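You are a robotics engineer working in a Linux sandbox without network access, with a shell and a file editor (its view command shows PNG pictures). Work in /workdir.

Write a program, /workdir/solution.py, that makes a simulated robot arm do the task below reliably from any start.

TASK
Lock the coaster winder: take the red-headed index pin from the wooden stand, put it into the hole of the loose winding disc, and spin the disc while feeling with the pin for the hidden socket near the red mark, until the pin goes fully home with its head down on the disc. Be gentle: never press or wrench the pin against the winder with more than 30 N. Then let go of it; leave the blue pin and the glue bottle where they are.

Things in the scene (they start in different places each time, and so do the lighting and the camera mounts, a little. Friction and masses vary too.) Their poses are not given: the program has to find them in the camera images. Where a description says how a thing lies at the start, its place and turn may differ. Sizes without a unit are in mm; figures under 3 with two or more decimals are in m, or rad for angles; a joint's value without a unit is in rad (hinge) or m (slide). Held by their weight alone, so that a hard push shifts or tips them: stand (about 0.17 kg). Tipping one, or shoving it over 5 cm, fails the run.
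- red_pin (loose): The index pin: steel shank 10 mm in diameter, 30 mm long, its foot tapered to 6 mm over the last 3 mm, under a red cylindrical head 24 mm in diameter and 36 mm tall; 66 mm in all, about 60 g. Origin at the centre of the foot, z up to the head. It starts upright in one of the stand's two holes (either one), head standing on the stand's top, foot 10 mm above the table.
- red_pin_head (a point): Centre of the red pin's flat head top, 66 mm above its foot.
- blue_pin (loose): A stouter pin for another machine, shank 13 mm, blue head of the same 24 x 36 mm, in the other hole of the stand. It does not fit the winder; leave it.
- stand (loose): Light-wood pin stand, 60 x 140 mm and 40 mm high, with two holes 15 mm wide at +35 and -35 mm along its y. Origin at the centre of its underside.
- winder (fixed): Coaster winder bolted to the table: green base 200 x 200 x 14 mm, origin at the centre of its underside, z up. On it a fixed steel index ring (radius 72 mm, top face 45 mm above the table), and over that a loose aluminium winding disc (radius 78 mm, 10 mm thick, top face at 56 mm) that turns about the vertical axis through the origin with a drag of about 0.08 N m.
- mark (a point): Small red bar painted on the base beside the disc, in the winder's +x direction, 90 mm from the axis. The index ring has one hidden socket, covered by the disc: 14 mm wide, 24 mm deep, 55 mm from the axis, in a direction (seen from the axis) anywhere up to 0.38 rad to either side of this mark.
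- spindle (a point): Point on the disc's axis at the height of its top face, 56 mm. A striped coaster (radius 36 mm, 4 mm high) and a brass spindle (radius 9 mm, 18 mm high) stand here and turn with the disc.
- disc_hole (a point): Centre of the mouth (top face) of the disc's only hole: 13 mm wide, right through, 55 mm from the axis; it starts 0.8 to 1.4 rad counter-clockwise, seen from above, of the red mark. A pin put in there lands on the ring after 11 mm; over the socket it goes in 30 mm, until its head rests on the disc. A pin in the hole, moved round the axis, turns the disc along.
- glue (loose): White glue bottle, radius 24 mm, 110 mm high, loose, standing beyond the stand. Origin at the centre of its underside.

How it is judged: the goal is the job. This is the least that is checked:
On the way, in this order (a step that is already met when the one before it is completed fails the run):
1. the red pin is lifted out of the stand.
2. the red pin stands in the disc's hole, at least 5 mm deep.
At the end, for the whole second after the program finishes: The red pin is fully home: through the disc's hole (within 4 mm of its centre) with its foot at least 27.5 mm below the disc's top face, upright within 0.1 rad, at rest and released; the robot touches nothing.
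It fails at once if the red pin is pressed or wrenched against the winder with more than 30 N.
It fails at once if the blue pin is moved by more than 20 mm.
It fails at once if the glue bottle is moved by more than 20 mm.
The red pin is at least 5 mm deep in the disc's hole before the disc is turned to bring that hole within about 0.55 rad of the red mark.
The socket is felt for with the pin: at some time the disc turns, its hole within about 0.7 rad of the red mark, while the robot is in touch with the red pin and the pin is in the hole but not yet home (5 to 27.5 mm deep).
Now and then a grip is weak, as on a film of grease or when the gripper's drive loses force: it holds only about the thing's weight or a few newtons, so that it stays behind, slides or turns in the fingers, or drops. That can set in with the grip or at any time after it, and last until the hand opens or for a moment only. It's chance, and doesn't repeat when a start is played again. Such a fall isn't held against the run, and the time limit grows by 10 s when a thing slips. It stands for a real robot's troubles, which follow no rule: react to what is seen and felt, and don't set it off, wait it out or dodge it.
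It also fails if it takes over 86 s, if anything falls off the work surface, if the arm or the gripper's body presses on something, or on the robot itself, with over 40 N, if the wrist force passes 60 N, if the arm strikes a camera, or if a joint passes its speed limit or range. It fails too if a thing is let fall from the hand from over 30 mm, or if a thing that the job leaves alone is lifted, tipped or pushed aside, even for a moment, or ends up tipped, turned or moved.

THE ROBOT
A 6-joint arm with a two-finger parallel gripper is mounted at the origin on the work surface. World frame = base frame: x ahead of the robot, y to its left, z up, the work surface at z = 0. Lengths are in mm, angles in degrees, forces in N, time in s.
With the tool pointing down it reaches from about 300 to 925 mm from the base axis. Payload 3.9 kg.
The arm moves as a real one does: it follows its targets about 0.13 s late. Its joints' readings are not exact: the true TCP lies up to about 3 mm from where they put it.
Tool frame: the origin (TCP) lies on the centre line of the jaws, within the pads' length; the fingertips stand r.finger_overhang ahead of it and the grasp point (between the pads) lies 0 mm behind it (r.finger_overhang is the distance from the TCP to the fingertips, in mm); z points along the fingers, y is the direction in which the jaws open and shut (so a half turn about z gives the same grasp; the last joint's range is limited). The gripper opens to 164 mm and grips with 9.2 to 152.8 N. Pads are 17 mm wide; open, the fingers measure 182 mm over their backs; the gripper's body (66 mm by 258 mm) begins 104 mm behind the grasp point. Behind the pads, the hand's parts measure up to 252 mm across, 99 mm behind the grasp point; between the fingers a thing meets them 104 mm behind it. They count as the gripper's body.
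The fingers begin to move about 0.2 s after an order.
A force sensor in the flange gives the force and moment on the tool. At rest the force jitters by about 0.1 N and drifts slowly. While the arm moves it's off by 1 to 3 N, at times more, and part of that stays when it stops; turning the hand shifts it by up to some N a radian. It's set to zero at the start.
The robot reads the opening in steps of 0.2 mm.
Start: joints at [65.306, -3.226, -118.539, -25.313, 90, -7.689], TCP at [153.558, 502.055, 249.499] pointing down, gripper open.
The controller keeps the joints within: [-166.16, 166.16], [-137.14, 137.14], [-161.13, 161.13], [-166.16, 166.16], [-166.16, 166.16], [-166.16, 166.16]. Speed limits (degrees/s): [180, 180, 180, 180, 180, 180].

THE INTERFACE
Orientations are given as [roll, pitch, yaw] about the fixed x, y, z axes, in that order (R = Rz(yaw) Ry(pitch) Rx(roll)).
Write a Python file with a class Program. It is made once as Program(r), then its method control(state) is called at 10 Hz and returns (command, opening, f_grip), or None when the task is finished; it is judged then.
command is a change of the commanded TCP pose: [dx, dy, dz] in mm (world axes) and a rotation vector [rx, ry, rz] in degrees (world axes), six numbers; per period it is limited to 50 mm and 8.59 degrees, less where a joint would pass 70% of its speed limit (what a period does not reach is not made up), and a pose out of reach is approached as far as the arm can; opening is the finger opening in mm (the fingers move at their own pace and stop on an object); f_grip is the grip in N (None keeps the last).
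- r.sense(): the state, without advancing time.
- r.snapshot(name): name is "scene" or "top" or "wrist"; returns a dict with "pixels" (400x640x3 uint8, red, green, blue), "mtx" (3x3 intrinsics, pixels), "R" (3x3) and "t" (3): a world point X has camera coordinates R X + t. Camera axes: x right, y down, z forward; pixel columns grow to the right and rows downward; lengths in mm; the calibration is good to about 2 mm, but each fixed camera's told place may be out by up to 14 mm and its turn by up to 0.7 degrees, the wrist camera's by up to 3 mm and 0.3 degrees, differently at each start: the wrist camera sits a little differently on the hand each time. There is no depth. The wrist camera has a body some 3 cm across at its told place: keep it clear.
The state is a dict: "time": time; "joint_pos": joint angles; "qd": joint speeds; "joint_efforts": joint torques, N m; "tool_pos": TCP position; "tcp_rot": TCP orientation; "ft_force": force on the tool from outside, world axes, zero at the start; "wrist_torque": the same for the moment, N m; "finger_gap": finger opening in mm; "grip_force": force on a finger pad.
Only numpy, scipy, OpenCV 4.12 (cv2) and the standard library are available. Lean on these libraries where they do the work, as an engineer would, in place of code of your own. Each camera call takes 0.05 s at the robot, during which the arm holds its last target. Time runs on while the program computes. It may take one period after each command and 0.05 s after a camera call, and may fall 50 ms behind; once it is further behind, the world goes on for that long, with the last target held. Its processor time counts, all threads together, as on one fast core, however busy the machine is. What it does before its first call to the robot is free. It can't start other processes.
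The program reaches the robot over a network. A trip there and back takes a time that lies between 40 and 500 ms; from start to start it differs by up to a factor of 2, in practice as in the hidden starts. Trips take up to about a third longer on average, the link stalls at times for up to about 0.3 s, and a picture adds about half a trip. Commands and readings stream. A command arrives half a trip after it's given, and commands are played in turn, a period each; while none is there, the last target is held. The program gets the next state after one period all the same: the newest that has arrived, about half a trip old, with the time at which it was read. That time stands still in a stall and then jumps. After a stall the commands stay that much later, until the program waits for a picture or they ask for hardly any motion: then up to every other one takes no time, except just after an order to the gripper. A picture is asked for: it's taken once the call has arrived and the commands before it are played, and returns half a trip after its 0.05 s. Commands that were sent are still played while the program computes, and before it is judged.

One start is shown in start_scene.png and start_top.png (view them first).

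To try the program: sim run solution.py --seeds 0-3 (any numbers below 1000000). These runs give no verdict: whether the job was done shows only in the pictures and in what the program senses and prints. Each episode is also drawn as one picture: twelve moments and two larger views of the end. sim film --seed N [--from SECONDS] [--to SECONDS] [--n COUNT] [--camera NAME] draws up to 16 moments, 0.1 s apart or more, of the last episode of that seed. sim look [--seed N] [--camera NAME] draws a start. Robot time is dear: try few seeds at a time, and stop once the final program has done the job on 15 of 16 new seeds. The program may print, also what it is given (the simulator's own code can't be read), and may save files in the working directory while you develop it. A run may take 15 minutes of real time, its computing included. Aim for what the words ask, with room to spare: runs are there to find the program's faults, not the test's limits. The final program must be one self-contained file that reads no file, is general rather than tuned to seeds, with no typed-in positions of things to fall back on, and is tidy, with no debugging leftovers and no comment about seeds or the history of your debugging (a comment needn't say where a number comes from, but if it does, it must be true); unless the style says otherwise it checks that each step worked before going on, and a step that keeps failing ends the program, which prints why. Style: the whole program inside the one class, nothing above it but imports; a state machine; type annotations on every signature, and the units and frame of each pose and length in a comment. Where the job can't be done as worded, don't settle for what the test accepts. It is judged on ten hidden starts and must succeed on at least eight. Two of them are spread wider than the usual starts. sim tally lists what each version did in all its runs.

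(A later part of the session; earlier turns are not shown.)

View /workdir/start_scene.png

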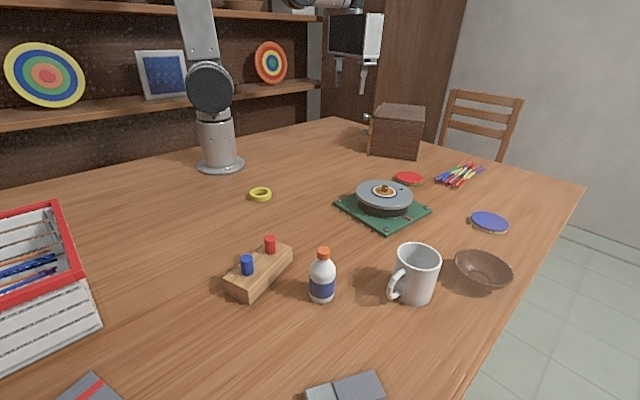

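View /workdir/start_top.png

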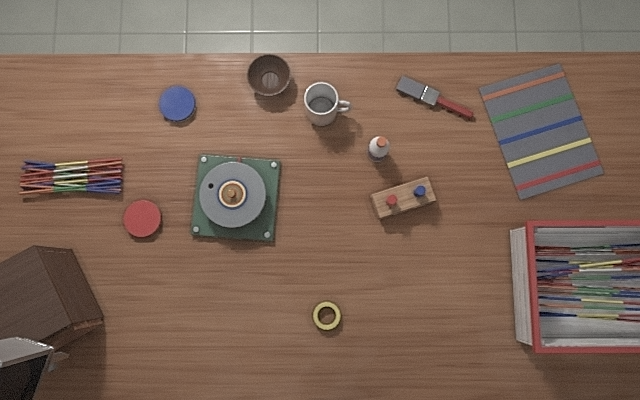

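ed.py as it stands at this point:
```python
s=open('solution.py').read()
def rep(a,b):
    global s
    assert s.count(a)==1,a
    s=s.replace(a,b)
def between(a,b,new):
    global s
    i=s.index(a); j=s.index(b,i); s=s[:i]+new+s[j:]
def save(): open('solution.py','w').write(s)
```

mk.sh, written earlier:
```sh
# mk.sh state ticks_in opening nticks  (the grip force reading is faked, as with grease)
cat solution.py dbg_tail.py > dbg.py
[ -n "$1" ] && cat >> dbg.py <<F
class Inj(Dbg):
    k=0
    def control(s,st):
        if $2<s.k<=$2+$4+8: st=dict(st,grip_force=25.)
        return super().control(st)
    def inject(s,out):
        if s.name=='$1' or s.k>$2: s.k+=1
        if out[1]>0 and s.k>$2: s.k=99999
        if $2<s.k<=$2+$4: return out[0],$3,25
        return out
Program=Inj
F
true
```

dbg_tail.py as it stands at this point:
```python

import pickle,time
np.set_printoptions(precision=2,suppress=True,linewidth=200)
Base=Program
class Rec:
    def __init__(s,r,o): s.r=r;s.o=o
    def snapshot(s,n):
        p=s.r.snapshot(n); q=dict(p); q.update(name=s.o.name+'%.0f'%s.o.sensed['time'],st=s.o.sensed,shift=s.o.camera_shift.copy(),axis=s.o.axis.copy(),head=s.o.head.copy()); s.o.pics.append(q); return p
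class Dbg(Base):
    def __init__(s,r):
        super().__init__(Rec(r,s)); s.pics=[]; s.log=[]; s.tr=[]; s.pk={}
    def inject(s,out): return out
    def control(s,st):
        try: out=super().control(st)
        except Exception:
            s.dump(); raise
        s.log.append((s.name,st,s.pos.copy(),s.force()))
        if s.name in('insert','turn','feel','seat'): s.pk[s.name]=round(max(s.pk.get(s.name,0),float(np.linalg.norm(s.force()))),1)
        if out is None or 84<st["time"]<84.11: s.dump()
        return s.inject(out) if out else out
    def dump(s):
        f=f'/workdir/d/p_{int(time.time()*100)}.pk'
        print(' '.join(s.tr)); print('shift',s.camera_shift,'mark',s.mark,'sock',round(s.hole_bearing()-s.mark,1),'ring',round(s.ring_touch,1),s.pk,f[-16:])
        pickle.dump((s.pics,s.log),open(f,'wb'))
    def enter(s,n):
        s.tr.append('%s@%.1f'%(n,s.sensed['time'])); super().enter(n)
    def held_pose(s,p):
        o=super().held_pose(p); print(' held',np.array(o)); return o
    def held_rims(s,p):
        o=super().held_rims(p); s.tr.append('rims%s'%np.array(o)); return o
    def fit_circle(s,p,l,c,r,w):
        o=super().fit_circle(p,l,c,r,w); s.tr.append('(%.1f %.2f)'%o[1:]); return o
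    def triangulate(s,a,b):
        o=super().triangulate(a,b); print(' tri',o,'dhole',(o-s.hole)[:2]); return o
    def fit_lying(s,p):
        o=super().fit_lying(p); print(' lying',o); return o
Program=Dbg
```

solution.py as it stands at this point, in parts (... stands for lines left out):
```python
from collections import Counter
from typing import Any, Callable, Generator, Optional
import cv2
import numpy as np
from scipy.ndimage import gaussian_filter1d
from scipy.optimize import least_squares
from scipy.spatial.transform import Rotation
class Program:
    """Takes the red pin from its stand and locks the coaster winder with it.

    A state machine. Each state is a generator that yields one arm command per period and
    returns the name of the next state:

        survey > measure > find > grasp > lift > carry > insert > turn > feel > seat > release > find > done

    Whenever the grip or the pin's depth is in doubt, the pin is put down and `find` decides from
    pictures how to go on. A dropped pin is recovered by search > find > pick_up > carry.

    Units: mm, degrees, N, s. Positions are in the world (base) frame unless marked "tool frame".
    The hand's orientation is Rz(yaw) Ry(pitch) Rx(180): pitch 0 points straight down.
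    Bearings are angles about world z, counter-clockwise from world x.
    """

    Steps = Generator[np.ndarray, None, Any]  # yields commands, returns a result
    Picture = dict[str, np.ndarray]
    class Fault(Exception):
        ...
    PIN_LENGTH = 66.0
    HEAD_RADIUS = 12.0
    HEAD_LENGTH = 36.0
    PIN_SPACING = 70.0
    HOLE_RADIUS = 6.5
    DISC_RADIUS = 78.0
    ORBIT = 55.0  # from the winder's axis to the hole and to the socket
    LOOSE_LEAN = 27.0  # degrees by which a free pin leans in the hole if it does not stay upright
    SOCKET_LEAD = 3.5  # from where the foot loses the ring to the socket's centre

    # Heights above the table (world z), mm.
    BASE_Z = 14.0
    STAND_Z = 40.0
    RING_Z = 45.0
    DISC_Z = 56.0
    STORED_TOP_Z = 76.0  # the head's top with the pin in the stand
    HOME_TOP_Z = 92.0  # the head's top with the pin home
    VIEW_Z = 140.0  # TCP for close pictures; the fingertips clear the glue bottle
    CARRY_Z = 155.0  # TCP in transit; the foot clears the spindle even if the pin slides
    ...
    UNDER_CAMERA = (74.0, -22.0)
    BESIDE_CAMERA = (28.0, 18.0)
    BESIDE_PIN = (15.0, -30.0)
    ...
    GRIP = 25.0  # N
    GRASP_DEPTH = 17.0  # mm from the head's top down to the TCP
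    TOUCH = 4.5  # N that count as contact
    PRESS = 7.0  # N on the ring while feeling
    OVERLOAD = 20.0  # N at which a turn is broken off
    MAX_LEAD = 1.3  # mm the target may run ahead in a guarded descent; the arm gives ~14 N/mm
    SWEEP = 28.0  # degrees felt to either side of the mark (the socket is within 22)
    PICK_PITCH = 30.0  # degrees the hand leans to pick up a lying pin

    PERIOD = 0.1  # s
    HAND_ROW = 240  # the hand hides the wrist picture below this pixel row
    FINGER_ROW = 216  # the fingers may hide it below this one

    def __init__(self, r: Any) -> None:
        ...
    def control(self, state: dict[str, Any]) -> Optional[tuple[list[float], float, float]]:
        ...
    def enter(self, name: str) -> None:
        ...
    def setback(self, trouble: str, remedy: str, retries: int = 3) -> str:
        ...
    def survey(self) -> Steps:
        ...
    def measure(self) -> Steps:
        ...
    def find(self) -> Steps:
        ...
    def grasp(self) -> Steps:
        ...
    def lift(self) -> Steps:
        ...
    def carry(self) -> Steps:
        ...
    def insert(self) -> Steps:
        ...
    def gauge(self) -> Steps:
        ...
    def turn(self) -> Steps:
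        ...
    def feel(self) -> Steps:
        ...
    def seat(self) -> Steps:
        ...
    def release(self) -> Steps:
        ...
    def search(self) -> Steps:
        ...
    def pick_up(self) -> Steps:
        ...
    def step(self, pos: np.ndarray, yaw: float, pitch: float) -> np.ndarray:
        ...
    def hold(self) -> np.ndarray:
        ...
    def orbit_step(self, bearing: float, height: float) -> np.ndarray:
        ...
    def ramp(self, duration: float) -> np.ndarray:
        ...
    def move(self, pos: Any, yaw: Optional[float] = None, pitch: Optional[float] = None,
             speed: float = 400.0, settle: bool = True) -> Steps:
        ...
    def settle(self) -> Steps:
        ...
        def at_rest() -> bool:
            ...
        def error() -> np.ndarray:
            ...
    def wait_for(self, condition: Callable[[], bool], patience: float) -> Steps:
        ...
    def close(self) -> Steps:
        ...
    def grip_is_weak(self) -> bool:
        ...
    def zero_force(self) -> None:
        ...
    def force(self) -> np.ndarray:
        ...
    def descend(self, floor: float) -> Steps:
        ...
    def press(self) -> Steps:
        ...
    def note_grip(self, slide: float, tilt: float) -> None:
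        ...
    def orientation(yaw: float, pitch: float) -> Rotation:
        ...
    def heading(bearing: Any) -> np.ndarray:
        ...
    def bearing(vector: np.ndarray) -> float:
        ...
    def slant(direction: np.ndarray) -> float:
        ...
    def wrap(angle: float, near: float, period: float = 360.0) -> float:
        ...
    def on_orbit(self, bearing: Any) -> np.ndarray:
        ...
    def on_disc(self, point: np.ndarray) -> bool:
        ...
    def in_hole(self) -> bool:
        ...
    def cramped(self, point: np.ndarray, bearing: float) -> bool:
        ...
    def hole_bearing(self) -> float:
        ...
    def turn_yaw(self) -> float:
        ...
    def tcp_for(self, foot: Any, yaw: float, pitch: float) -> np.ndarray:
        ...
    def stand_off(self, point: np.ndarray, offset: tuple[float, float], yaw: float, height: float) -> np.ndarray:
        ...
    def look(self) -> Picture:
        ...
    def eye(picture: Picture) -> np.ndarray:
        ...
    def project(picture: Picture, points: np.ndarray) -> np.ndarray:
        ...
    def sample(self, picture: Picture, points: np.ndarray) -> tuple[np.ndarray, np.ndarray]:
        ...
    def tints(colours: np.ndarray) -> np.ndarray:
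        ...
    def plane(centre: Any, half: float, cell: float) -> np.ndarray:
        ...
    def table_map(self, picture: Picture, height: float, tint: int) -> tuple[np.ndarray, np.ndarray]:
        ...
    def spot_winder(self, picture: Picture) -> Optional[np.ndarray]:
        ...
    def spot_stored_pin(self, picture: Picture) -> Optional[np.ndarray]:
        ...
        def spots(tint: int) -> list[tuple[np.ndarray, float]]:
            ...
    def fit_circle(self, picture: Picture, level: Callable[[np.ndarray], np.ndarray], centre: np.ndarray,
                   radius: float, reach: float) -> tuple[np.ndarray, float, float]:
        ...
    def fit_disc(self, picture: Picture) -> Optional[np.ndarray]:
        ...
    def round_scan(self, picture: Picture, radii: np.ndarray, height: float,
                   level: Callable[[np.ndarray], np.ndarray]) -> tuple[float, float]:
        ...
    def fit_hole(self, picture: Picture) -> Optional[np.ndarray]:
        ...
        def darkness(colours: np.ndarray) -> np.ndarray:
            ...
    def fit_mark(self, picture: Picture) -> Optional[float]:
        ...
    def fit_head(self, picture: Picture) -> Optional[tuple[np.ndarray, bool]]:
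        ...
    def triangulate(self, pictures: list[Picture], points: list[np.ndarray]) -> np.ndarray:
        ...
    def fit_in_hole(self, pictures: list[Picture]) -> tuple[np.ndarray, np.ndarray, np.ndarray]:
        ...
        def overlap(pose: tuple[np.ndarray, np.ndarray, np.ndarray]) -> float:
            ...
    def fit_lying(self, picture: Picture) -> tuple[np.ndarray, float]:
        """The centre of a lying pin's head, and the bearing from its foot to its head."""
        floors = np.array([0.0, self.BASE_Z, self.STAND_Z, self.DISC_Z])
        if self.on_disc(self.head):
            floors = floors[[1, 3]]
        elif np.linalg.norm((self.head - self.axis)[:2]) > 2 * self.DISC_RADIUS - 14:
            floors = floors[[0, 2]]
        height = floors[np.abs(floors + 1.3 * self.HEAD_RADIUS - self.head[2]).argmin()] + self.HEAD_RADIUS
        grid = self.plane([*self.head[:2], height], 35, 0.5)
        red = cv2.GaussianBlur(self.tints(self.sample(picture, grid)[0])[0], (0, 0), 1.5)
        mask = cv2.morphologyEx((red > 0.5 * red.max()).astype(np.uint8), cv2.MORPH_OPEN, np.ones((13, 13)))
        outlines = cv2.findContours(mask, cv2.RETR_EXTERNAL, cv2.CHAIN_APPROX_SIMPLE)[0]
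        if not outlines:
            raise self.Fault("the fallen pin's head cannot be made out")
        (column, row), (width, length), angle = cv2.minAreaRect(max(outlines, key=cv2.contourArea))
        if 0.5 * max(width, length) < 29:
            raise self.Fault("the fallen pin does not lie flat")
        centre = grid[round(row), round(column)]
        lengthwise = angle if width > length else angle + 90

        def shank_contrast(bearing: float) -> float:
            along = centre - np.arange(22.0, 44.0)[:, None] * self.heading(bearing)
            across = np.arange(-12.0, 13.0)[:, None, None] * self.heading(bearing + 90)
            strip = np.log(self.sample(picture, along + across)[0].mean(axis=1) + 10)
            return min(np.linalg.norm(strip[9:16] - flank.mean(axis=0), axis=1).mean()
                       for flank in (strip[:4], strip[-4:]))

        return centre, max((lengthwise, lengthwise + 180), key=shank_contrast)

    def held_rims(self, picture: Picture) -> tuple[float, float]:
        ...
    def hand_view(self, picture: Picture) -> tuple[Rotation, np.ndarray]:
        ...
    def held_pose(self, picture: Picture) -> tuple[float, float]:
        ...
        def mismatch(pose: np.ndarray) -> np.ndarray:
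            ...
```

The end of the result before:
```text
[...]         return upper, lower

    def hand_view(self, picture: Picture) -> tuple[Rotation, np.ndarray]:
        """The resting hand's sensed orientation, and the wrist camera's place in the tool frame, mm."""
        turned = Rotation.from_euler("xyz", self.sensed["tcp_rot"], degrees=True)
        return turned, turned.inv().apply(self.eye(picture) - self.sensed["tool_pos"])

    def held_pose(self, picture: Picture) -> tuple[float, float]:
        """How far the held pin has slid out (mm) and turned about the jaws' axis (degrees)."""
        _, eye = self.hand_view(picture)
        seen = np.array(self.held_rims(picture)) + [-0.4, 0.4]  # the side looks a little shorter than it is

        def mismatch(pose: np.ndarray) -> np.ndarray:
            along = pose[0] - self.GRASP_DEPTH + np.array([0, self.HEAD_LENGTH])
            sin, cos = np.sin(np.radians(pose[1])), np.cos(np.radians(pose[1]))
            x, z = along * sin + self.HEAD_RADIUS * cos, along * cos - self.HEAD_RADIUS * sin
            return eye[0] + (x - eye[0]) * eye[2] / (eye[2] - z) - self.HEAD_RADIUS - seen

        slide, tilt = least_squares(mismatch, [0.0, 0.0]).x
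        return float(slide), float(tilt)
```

```bash
cd /workdir; python3 - <<'E'
from ed import *
rep('''    Whenever the grip or the pin's depth is in doubt, the pin is put down and `find` decides from
    pictures how to go on. A dropped pin is recovered by search > find > pick_up > carry.
''','''    Whenever the grip or the pin's depth is in doubt, the pin is put down and `find` decides from
    pictures how to go on. A pin that stops short in the hole is checked by `gauge`, and a dropped
    one is recovered by search > find > pick_up > carry.
''')
rep("    LOOSE_LEAN = 27.0  # degrees by which a free pin leans in the hole if it does not stay upright\n","")
rep("    PICK_PITCH =","    LOOSE_LEAN = 27.0  # degrees by which a free pin leans in the hole if it does not stay upright\n    PICK_PITCH =")
rep("elif np.linalg.norm((self.head - self.axis)[:2]) > 2 * self.DISC_RADIUS - 14:","elif np.linalg.norm((self.head - self.axis)[:2]) > 142:  # beyond the base's corners")
import ed; ed.save()
E
bash mk.sh; cat >> dbg.py <<'E'
class Inj(Dbg):
    w=0;m=0
    def grip_is_weak(s):
        s.w+=1; return s.w==1 or super().grip_is_weak()
    def enter(s,n):
        if n=='insert' and not s.m:
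            s.m=1; s.foot=s.foot-[0,0,7]; s.hole=s.hole-5.5*s.heading(s.turn_yaw())
        super().enter(n)
Program=Inj
E
sim run dbg.py --seeds 5
```

```text
seed 5: stopped at 2.53 s: the program stopped with an error, or used up its computing time (2.53 s)
  peaks (forces smoothed over 0.04 s; joint_speed as a share of its limit): {'wrist_N': 1.31, 'joint_speed': 0.2}
  printed:
    Traceback (most recent call last):
      File "/workdir/dbg.py", line 881, in control
        try: out=super().control(st)
                 ~~~~~~~~~~~~~~~^^^^
      File "/workdir/dbg.py", line 119, in control
        return next(self.routine).tolist(), self.opening, self.GRIP
               ~~~~^^^^^^^^^^^^^^
      File "/workdir/dbg.py", line 164, in measure
        picture = self.look()
      File "/workdir/dbg.py", line 610, in look
        self.sensed = self.robot.sense()
                      ^^^^^^^^^^^^^^^^
    AttributeError: 'Rec' object has no attribute 'sense'
    measure@0.1
    shift [0. 0. 0.] mark 0.0 sock -154.4 ring 0.0 {} _179922026701.pk
seed 5 drawn, picture: /workdir/pics/film_29_5.png
1 run
```

```bash
cd /workdir; sed -i 's/^    def snapshot(s,n):/    def sense(s): return s.r.sense()\n&/' dbg_tail.py dbg.py; wc -l solution.py; grep -o "^    def [a-z_]*" solution.py | sort | uniq -d; sed -n 272,600p solution.py; sim run dbg.py --seeds 5
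```

```text
867 solution.py
    def insert(self) -> Steps:
        """Lowers the pin through the disc's hole until it stands on the ring."""
        yaw = self.turn_yaw()
        if abs(self.lean) > self.PICK_PITCH:  # lean the hand sideways, over the free way to the stand
            yaw = self.bearing(self.hole) + np.copysign(90, self.lean * (self.stand_bearing - self.bearing(self.hole)))
            yield from self.move(self.pos, yaw, self.lean, settle=False)
        above = self.tcp_for(self.hole, yaw, self.lean)
        yield from self.move([*above[:2], self.pos[2]], yaw, self.lean, settle=False)
        for miss in [np.zeros(3)] + [4 * self.heading(yaw + turn) for turn in (0, 180, 60, 240, 120, 300)]:
            mouth = self.tcp_for(self.hole + miss, yaw, self.lean)
            # Unguarded, the fingertips stay above the head of a pin that has dropped into the hole.
            yield from self.move(mouth + [0, 0, 3 if self.gauged else 21], speed=100)
            self.zero_force()
            if not (yield from self.descend(mouth[2] - (self.DISC_Z - self.RING_Z) - 7)):
                return self.setback("the pin gives way in the fingers", "release")
            depth = mouth[2] - self.sensed["tool_pos"][2]
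            if depth > 7.5:
                if not self.well_held:
                    return self.setback("the pin is in the hole but needs a fresh grip", "release")
                self.hole = self.on_orbit(self.bearing(self.hole + miss - self.axis))
                yield from self.move(self.pos + [0, 0, 3])
                return "turn"
            if not self.gauged:
                return self.setback("the pin stops short", "gauge")
            yield from self.move([*self.pos[:2], mouth[2] + 3], settle=False)
        return self.setback("the pin lands on the disc beside the hole", "carry", retries=1)

    def gauge(self) -> Steps:
        """Touches the disc's top with the foot, to tell a missed hole from a pin that has slid out."""
        yield from self.move(self.pos + [0, 0, self.DISC_Z - self.RING_Z + 3], settle=False)
        on_top = self.tcp_for(self.on_orbit(self.hole_bearing() + 18), self.yaw, self.pitch)
        yield from self.move([*on_top[:2], self.pos[2]])
        self.zero_force()
        if (yield from self.descend(on_top[2] - 6)):
            slide = self.sensed["tool_pos"][2] - on_top[2]
        else:
            slide = -6.0
        self.foot = self.foot + self.orientation(self.yaw, self.pitch).inv().apply([0, 0, -slide])
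        self.gauged, self.well_held = True, self.well_held and abs(slide) < 3.5
        yield from self.move(self.pos + [0, 0, 4], settle=False)
        return "insert"

    def turn(self) -> Steps:
        """Turns the disc, the foot just clear of the ring, to where the sweep begins."""
        self.zero_force()
        start, end = self.hole_bearing(), self.mark - self.sense_of_turn * self.SWEEP
        for share in self.ramp(1.5 * abs(end - start) / 40):
            yield self.orbit_step(start + share * (end - start), self.pos[2])
            if np.linalg.norm(self.force()) > self.OVERLOAD:
                return self.setback("the disc does not turn freely", "release")
            if self.grip_is_weak():
                return self.setback("the grip has weakened", "release")
        yield from self.settle()
        return "feel"

    def feel(self) -> Steps:
        """Drags the foot over the ring, pressing lightly, until the ring's support ends."""
        self.zero_force()
        if not (yield from self.descend(self.RING_Z + self.foot[2] - 7)):
            return self.setback("the ring cannot be felt", "release")
        self.ring_touch = self.sensed["tool_pos"][2]
        yield from self.press()
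        if self.force()[2] < self.TOUCH:
            return self.setback("the pin gives way in the fingers", "release")
        stride = self.sense_of_turn * np.degrees(0.8 / self.ORBIT)  # 0.8 mm a period
        end = self.mark + self.sense_of_turn * self.SWEEP
        edge, edge_time = None, 0.0  # bearing and time at which the support ended
        while self.sense_of_turn * (end - self.hole_bearing()) > 0 or edge is not None:
            force = self.force()
            if np.linalg.norm(force) > self.OVERLOAD:
                yield from self.move(self.pos + [0, 0, 2])
                return self.setback("the pin catches on something", "release")
            if self.grip_is_weak():
                return self.setback("the grip has weakened", "release")
            if force[2] > 0.35 * self.PRESS:
                edge = None
            elif edge is None:
                edge, edge_time = self.bearing(self.sensed["tool_pos"] - self.axis), self.sensed["time"]
            elif self.sensed["time"] > edge_time:
                self.hole = self.on_orbit(edge + self.sense_of_turn * np.degrees(self.SOCKET_LEAD / self.ORBIT))
                return "seat"
            yield self.orbit_step(self.hole_bearing() + stride, self.pos[2] + 0.008 * (force[2] - self.PRESS))
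        yield from self.move(self.pos + [0, 0, 3])
        self.sense_of_turn *= -1
        return self.setback("the sweep met no socket", "turn")

    def seat(self) -> Steps:
        """Centres the pin over the socket and lowers it until its head is on the disc."""
        yield self.orbit_step(self.hole_bearing(), self.ring_touch + 0.5)
        yield from self.settle()
        travel = self.RING_Z + self.PIN_LENGTH - self.HOME_TOP_Z
        touched = yield from self.descend(self.ring_touch - travel - 2)
        depth = self.ring_touch - self.sensed["tool_pos"][2]
        if touched and depth > travel - 2:
            return "release"
        if touched and depth < 1.5:
            yield from self.move(self.pos + [0, 0, 3])
            return self.setback("there is no socket where the support ended", "turn")
        return self.setback("the head was not felt to reach the disc", "release")

    def release(self) -> Steps:
        """Takes the load off the pin, lets go and rises clear of it."""
        if self.holding:
            yield from self.move([*self.pos[:2], self.sensed["tool_pos"][2] + 0.7])
        else:
            yield self.step(np.array([*self.pos[:2], max(self.pos[2], self.sensed["tool_pos"][2]) + 3]),
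                            self.yaw, self.pitch)
        self.holding, self.opening = False, 56.0
        if self.on_disc(self.pos):
            self.head = self.hole + [0, 0, 45]
        yield from self.wait_for(lambda: self.sensed["finger_gap"] > self.opening - 4, 3.0)
        if self.sensed["finger_gap"] < self.opening - 12:
            raise self.Fault("the fingers do not open")
        yield from self.move([*self.pos[:2], max(self.pos[2], self.VIEW_Z)], settle=False)
        dropped_on_the_way = np.linalg.norm((self.pos - self.head)[:2]) > 50
        return "search" if dropped_on_the_way else "find"

    def search(self) -> Steps:
        """Clears the top camera's view and finds the pin as a red spot that is not scenery."""
        yield from self.move([*self.pos[:2], self.CARRY_Z + 30], pitch=0.0, settle=False)
        yield from self.move(*self.park, speed=480)
        red, grid = self.table_map(self.robot.snapshot("top"), self.STAND_Z, 0)
        _, strength, _, (column, row) = cv2.minMaxLoc(cv2.GaussianBlur(red - self.scenery, (0, 0), 2))
        if strength < 0.1:
            return self.setback("the top camera does not show the pin", "search")
        self.head = grid[row, column]
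        return "find"

    def pick_up(self) -> Steps:
        """Grips a lying pin with the hand leaning towards its head, so that it can be swung upright."""
        centre, bearing = self.fit_lying(self.lying_view)
        azimuth = self.bearing(centre)
        yaw = self.wrap(bearing, azimuth, 180)
        side = float(np.sign(self.heading(yaw) @ self.heading(bearing)))  # +1: head towards tool +x
        cramped = self.cramped(centre, bearing)
        pitch = 0.0 if cramped else side * self.PICK_PITCH
        point = centre + [0, 0, 5]
        self.opening = 42.0
        yield from self.move([*point[:2], self.VIEW_Z], yaw, pitch, settle=False)
        yield from self.move(point + [0, 0, 17], speed=200)
        self.zero_force()
        if (yield from self.descend(point[2])):
            yield from self.move(self.pos + [0, 0, 1.5])
        blocked = self.pos[2] > point[2] + 5  # a finger has landed on something low beside the pin
        foot = centre - (self.PIN_LENGTH - self.HEAD_LENGTH / 2) * self.heading(bearing)
        self.foot = self.orientation(yaw, pitch).inv().apply(foot - self.pos)
        self.lean, self.well_held = pitch - side * 90, False
        if not (yield from self.close()):
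            return self.setback("the fingers got no firm hold of the lying pin", "release")
        if not (cramped or blocked):
            return "carry"
        aside = 25 * self.heading(self.bearing(centre - self.axis)) * (not self.on_disc(centre))
        self.head = centre + aside
        yield from self.move(self.pos + aside + [0, 0, 3], speed=80, settle=False)
        if cramped:
            yield from self.move(self.pos, azimuth + np.copysign(90, yaw - azimuth), settle=False)
        yield from self.move(self.pos - [0, 0, 2])
        return self.setback("the lying pin had to be moved to a better place first", "release")

    # ------------------------------------------------------------------ motion and touch

    def step(self, pos: np.ndarray, yaw: float, pitch: float) -> np.ndarray:
        """The command that takes the commanded pose to the given one."""
        spin = self.orientation(yaw, pitch) * self.orientation(self.yaw, self.pitch).inv()
        command = np.concatenate([pos - self.pos, spin.as_rotvec(degrees=True)])
        self.pos, self.yaw, self.pitch = pos, yaw, pitch
        return command

    def hold(self) -> np.ndarray:
        return np.zeros(6)

    def orbit_step(self, bearing: float, height: float) -> np.ndarray:
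        """Takes the pin to a bearing round the axis; the jaws, which carry the drag, stay tangential."""
        self.hole = self.on_orbit(bearing)
        return self.step(np.array([*self.hole[:2], height]), self.turn_yaw(), 0.0)

    def ramp(self, duration: float) -> np.ndarray:
        """The share of a smooth move that is done after each period."""
        t = np.linspace(0, 1, max(1, int(np.ceil(duration / self.PERIOD))) + 1)[1:]
        return t * t * (3 - 2 * t)

    def move(self, pos: Any, yaw: Optional[float] = None, pitch: Optional[float] = None,
             speed: float = 400.0, settle: bool = True) -> Steps:
        """Moves the TCP to pos, at up to speed mm/s, 1 m/s^2 and 70 degrees/s.

        The foot of a held pin goes in a straight line; with an empty hand the TCP does.
        """
        tip = self.foot if self.holding else np.zeros(3)  # tool frame
        yaw, pitch = self.yaw if yaw is None else yaw, self.pitch if pitch is None else pitch
        start = np.array([*(self.pos + self.orientation(self.yaw, self.pitch).apply(tip)), self.yaw, self.pitch])
        way = np.array([*(pos + self.orientation(yaw, pitch).apply(tip)), yaw, pitch]) - start
        length, angle = np.linalg.norm(pos - self.pos), np.linalg.norm(way[3:])
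        for share in self.ramp(max(1.5 * length / speed, np.sqrt(6 * length / 1000), 1.5 * angle / 70)):
            pose = start + share * way
            yield self.step(pose[:3] - self.orientation(*pose[3:]).apply(tip), *pose[3:])
        if settle:
            yield from self.settle()

    def settle(self) -> Steps:
        """Waits until the arm rests at the commanded pose, making up for motion it has lost."""
        def at_rest() -> bool:
            return np.abs(self.sensed["qd"]).max() < 0.8

        def error() -> np.ndarray:
            turned = Rotation.from_euler("xyz", self.sensed["tcp_rot"], degrees=True)
            spin = self.orientation(self.yaw, self.pitch) * turned.inv()
            return np.concatenate([self.pos - self.sensed["tool_pos"], spin.as_rotvec(degrees=True)])

        yield self.hold()
        for _ in range(2):
            if (yield from self.wait_for(lambda: at_rest() and np.linalg.norm(error()) < 2, 2.0)):
                return
            if self.holding and np.linalg.norm(error()) < 5:  # held off its target by the pin's contacts
                return
            if np.linalg.norm(error()) > 40:
                break
            part = error() / 8
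            for _ in range(8):
                yield part
        raise self.Fault("the arm does not reach its target")

    def wait_for(self, condition: Callable[[], bool], patience: float) -> Steps:
        """Holds still until the condition is met (True) or patience seconds are over (False)."""
        for _ in range(round(patience / self.PERIOD)):
            if condition():
                return True
            yield self.hold()
        return False

    def close(self) -> Steps:
        """Closes the fingers; True if they press on something as wide as the pin's head."""
        self.opening, self.gauged = 0.0, False
        firm = yield from self.wait_for(lambda: self.sensed["grip_force"] > 0.8 * self.GRIP
                                        and self.sensed["finger_gap"] < 2 * self.HEAD_RADIUS + 2, 2.0)
        self.holding = firm and self.sensed["finger_gap"] > 2 * self.HEAD_RADIUS - 3
        return self.holding

    def grip_is_weak(self) -> bool:
        return self.sensed["grip_force"] < 0.4 * self.GRIP

    def zero_force(self) -> None:
        self.tare = np.array(self.sensed["ft_force"])

    def force(self) -> np.ndarray:
        """Contact force on the tool, world axes, N."""
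        return self.sensed["ft_force"] - self.tare

    def descend(self, floor: float) -> Steps:
        """Lowers the TCP until contact (True) or down to the height floor (False).

        The target never leads the sensed height by more than MAX_LEAD, which bounds the force
        however late the readings come.
        """
        sag = np.clip(self.sensed["tool_pos"][2] - self.pos[2], -0.5, 0.5)
        for _ in range(200):
            height = self.sensed["tool_pos"][2]
            if self.force()[2] > self.TOUCH:
                yield self.step(np.array([*self.pos[:2], height - sag - 0.4]), self.yaw, self.pitch)
                return True
            if height < floor + 0.3:
                return False
            target = np.clip(max(height - sag - self.MAX_LEAD, floor - 1), self.pos[2] - 0.6, self.pos[2])
            yield self.step(np.array([*self.pos[:2], target]), self.yaw, self.pitch)
        raise self.Fault("a descent makes no headway")

    def press(self) -> Steps:
        """Builds up the feeling force on the ring."""
        for _ in range(10):
            rise = np.clip(0.012 * (self.force()[2] - self.PRESS), -0.06, 0.06)
            yield self.step(self.pos + [0, 0, rise], self.yaw, self.pitch)

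    def note_grip(self, slide: float, tilt: float) -> None:
        """Notes how the pin sits: slid out by slide mm, turned by tilt degrees about the jaws' axis."""
        along = np.array([np.sin(np.radians(tilt)), 0, np.cos(np.radians(tilt))])  # head to foot, tool frame
        self.foot = (self.PIN_LENGTH - self.GRASP_DEPTH + slide) * along
        self.lean = tilt

    # ------------------------------------------------------------------ geometry

    @staticmethod
    def orientation(yaw: float, pitch: float) -> Rotation:
        return Rotation.from_euler("xyz", [180, pitch, yaw], degrees=True)

    @staticmethod
    def heading(bearing: Any) -> np.ndarray:
        """Horizontal unit vectors for one or more bearings."""
        angle = np.radians(bearing)
        return np.stack([np.cos(angle), np.sin(angle), np.zeros_like(angle)], axis=-1)

    @staticmethod
    def bearing(vector: np.ndarray) -> float:
        return float(np.degrees(np.arctan2(vector[1], vector[0])))

    @staticmethod
    def slant(direction: np.ndarray) -> float:
        """A direction's angle from the vertical, degrees."""
        return float(np.degrees(np.arctan2(np.linalg.norm(direction[:2]), direction[2])))

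    @staticmethod
    def wrap(angle: float, near: float, period: float = 360.0) -> float:
        """The angle, changed by whole periods to lie closest to near."""
        return near + (angle - near + period / 2) % period - period / 2

    def on_orbit(self, bearing: Any) -> np.ndarray:
        return self.axis + self.ORBIT * self.heading(bearing)

    def on_disc(self, point: np.ndarray) -> bool:
        return bool(np.linalg.norm((point - self.axis)[:2]) < self.DISC_RADIUS + 8)

    def in_hole(self) -> bool:
        """Whether the head was seen where it can be with the shank in the disc's hole."""
        return (abs(np.linalg.norm((self.head - self.axis)[:2]) - self.ORBIT) < 42
                and self.DISC_Z + 21 < self.head[2] < self.RING_Z + self.PIN_LENGTH + 6)

    def cramped(self, point: np.ndarray, bearing: float) -> bool:
        """Whether a hand at point, leaning towards bearing, would fold the arm against its base."""
        return np.linalg.norm(point[:2]) < 560 and self.heading(bearing) @ self.heading(self.bearing(point)) < -0.4

    def hole_bearing(self) -> float:
        return self.wrap(self.bearing(self.hole - self.axis), self.mark)

    def turn_yaw(self) -> float:
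        return self.hole_bearing() + self.yaw_offset

    def tcp_for(self, foot: Any, yaw: float, pitch: float) -> np.ndarray:
        """The TCP position that puts the held pin's foot at the given world point."""
        return foot - self.orientation(yaw, pitch).apply(self.foot)

    def stand_off(self, point: np.ndarray, offset: tuple[float, float], yaw: float, height: float) -> np.ndarray:
seed 5: ran (64.02 s, 0.16 s of it while the program computed)
  peaks (forces smoothed over 0.04 s; joint_speed as a share of its limit): {'wrist_N': 7.4, 'joint_speed': 0.41}
  printed:
     tri [ 472.19 -254.42   75.78] dhole [ -98.16 -533.17]
    16.7 s, lift: the pin is not held firmly; going on with 'release'.
     tri [ 470.47 -253.42   75.46] dhole [ -99.88 -532.17]
     held [-1.25 -0.65]
    30.9 s, insert: the pin stops short; going on with 'gauge'.
    40.3 s, insert: the pin is in the hole but needs a fresh grip; going on with 'release'.
     tri [568.   278.31 111.42] dhole [3.17 2.01]
    43.9 s, find: the pin stands in the hole but is not home; going on with 'grasp'.
     tri [571.96 230.65  93.13] dhole [-0.69  0.7 ]
    The pin is home and released.
    measure@0.1 (77.5 1.00) (77.5 1.00) (6.3 0.96) find@5.4 (11.4 0.99) (11.4 0.99) grasp@8.9 lift@10.9 rims[-5.8  4.2] rims[-5.8  3. ] release@16.7 find@18.3 (11.4 0.96) (11.4 0.99) grasp@20.5 lift@22.5 rims[-5.6  3.8] rims[-5.4  2.8] carry@23.6 (6.2 0.90) rims[-4.6  3.8] insert@26.7 gauge@30.9 insert@34.8 release@40.3 find@41.7 (12.0 0.93) (12.2 0.89) grasp@43.9 turn@46.7 feel@47.8 seat@53.5 release@58.8 find@60.4 (11.4 0.79) (11.6 0.83)
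    shift [-0.54  1.61 -1.81] mark -18.0 sock -5.0 ring 93.9 {'insert': 8.4, 'turn': 2.6, 'feel': 8.4, 'seat': 6.2} _179922038419.pk
seed 5 drawn, picture: /workdir/pics/film_30_5.png
1 run
```

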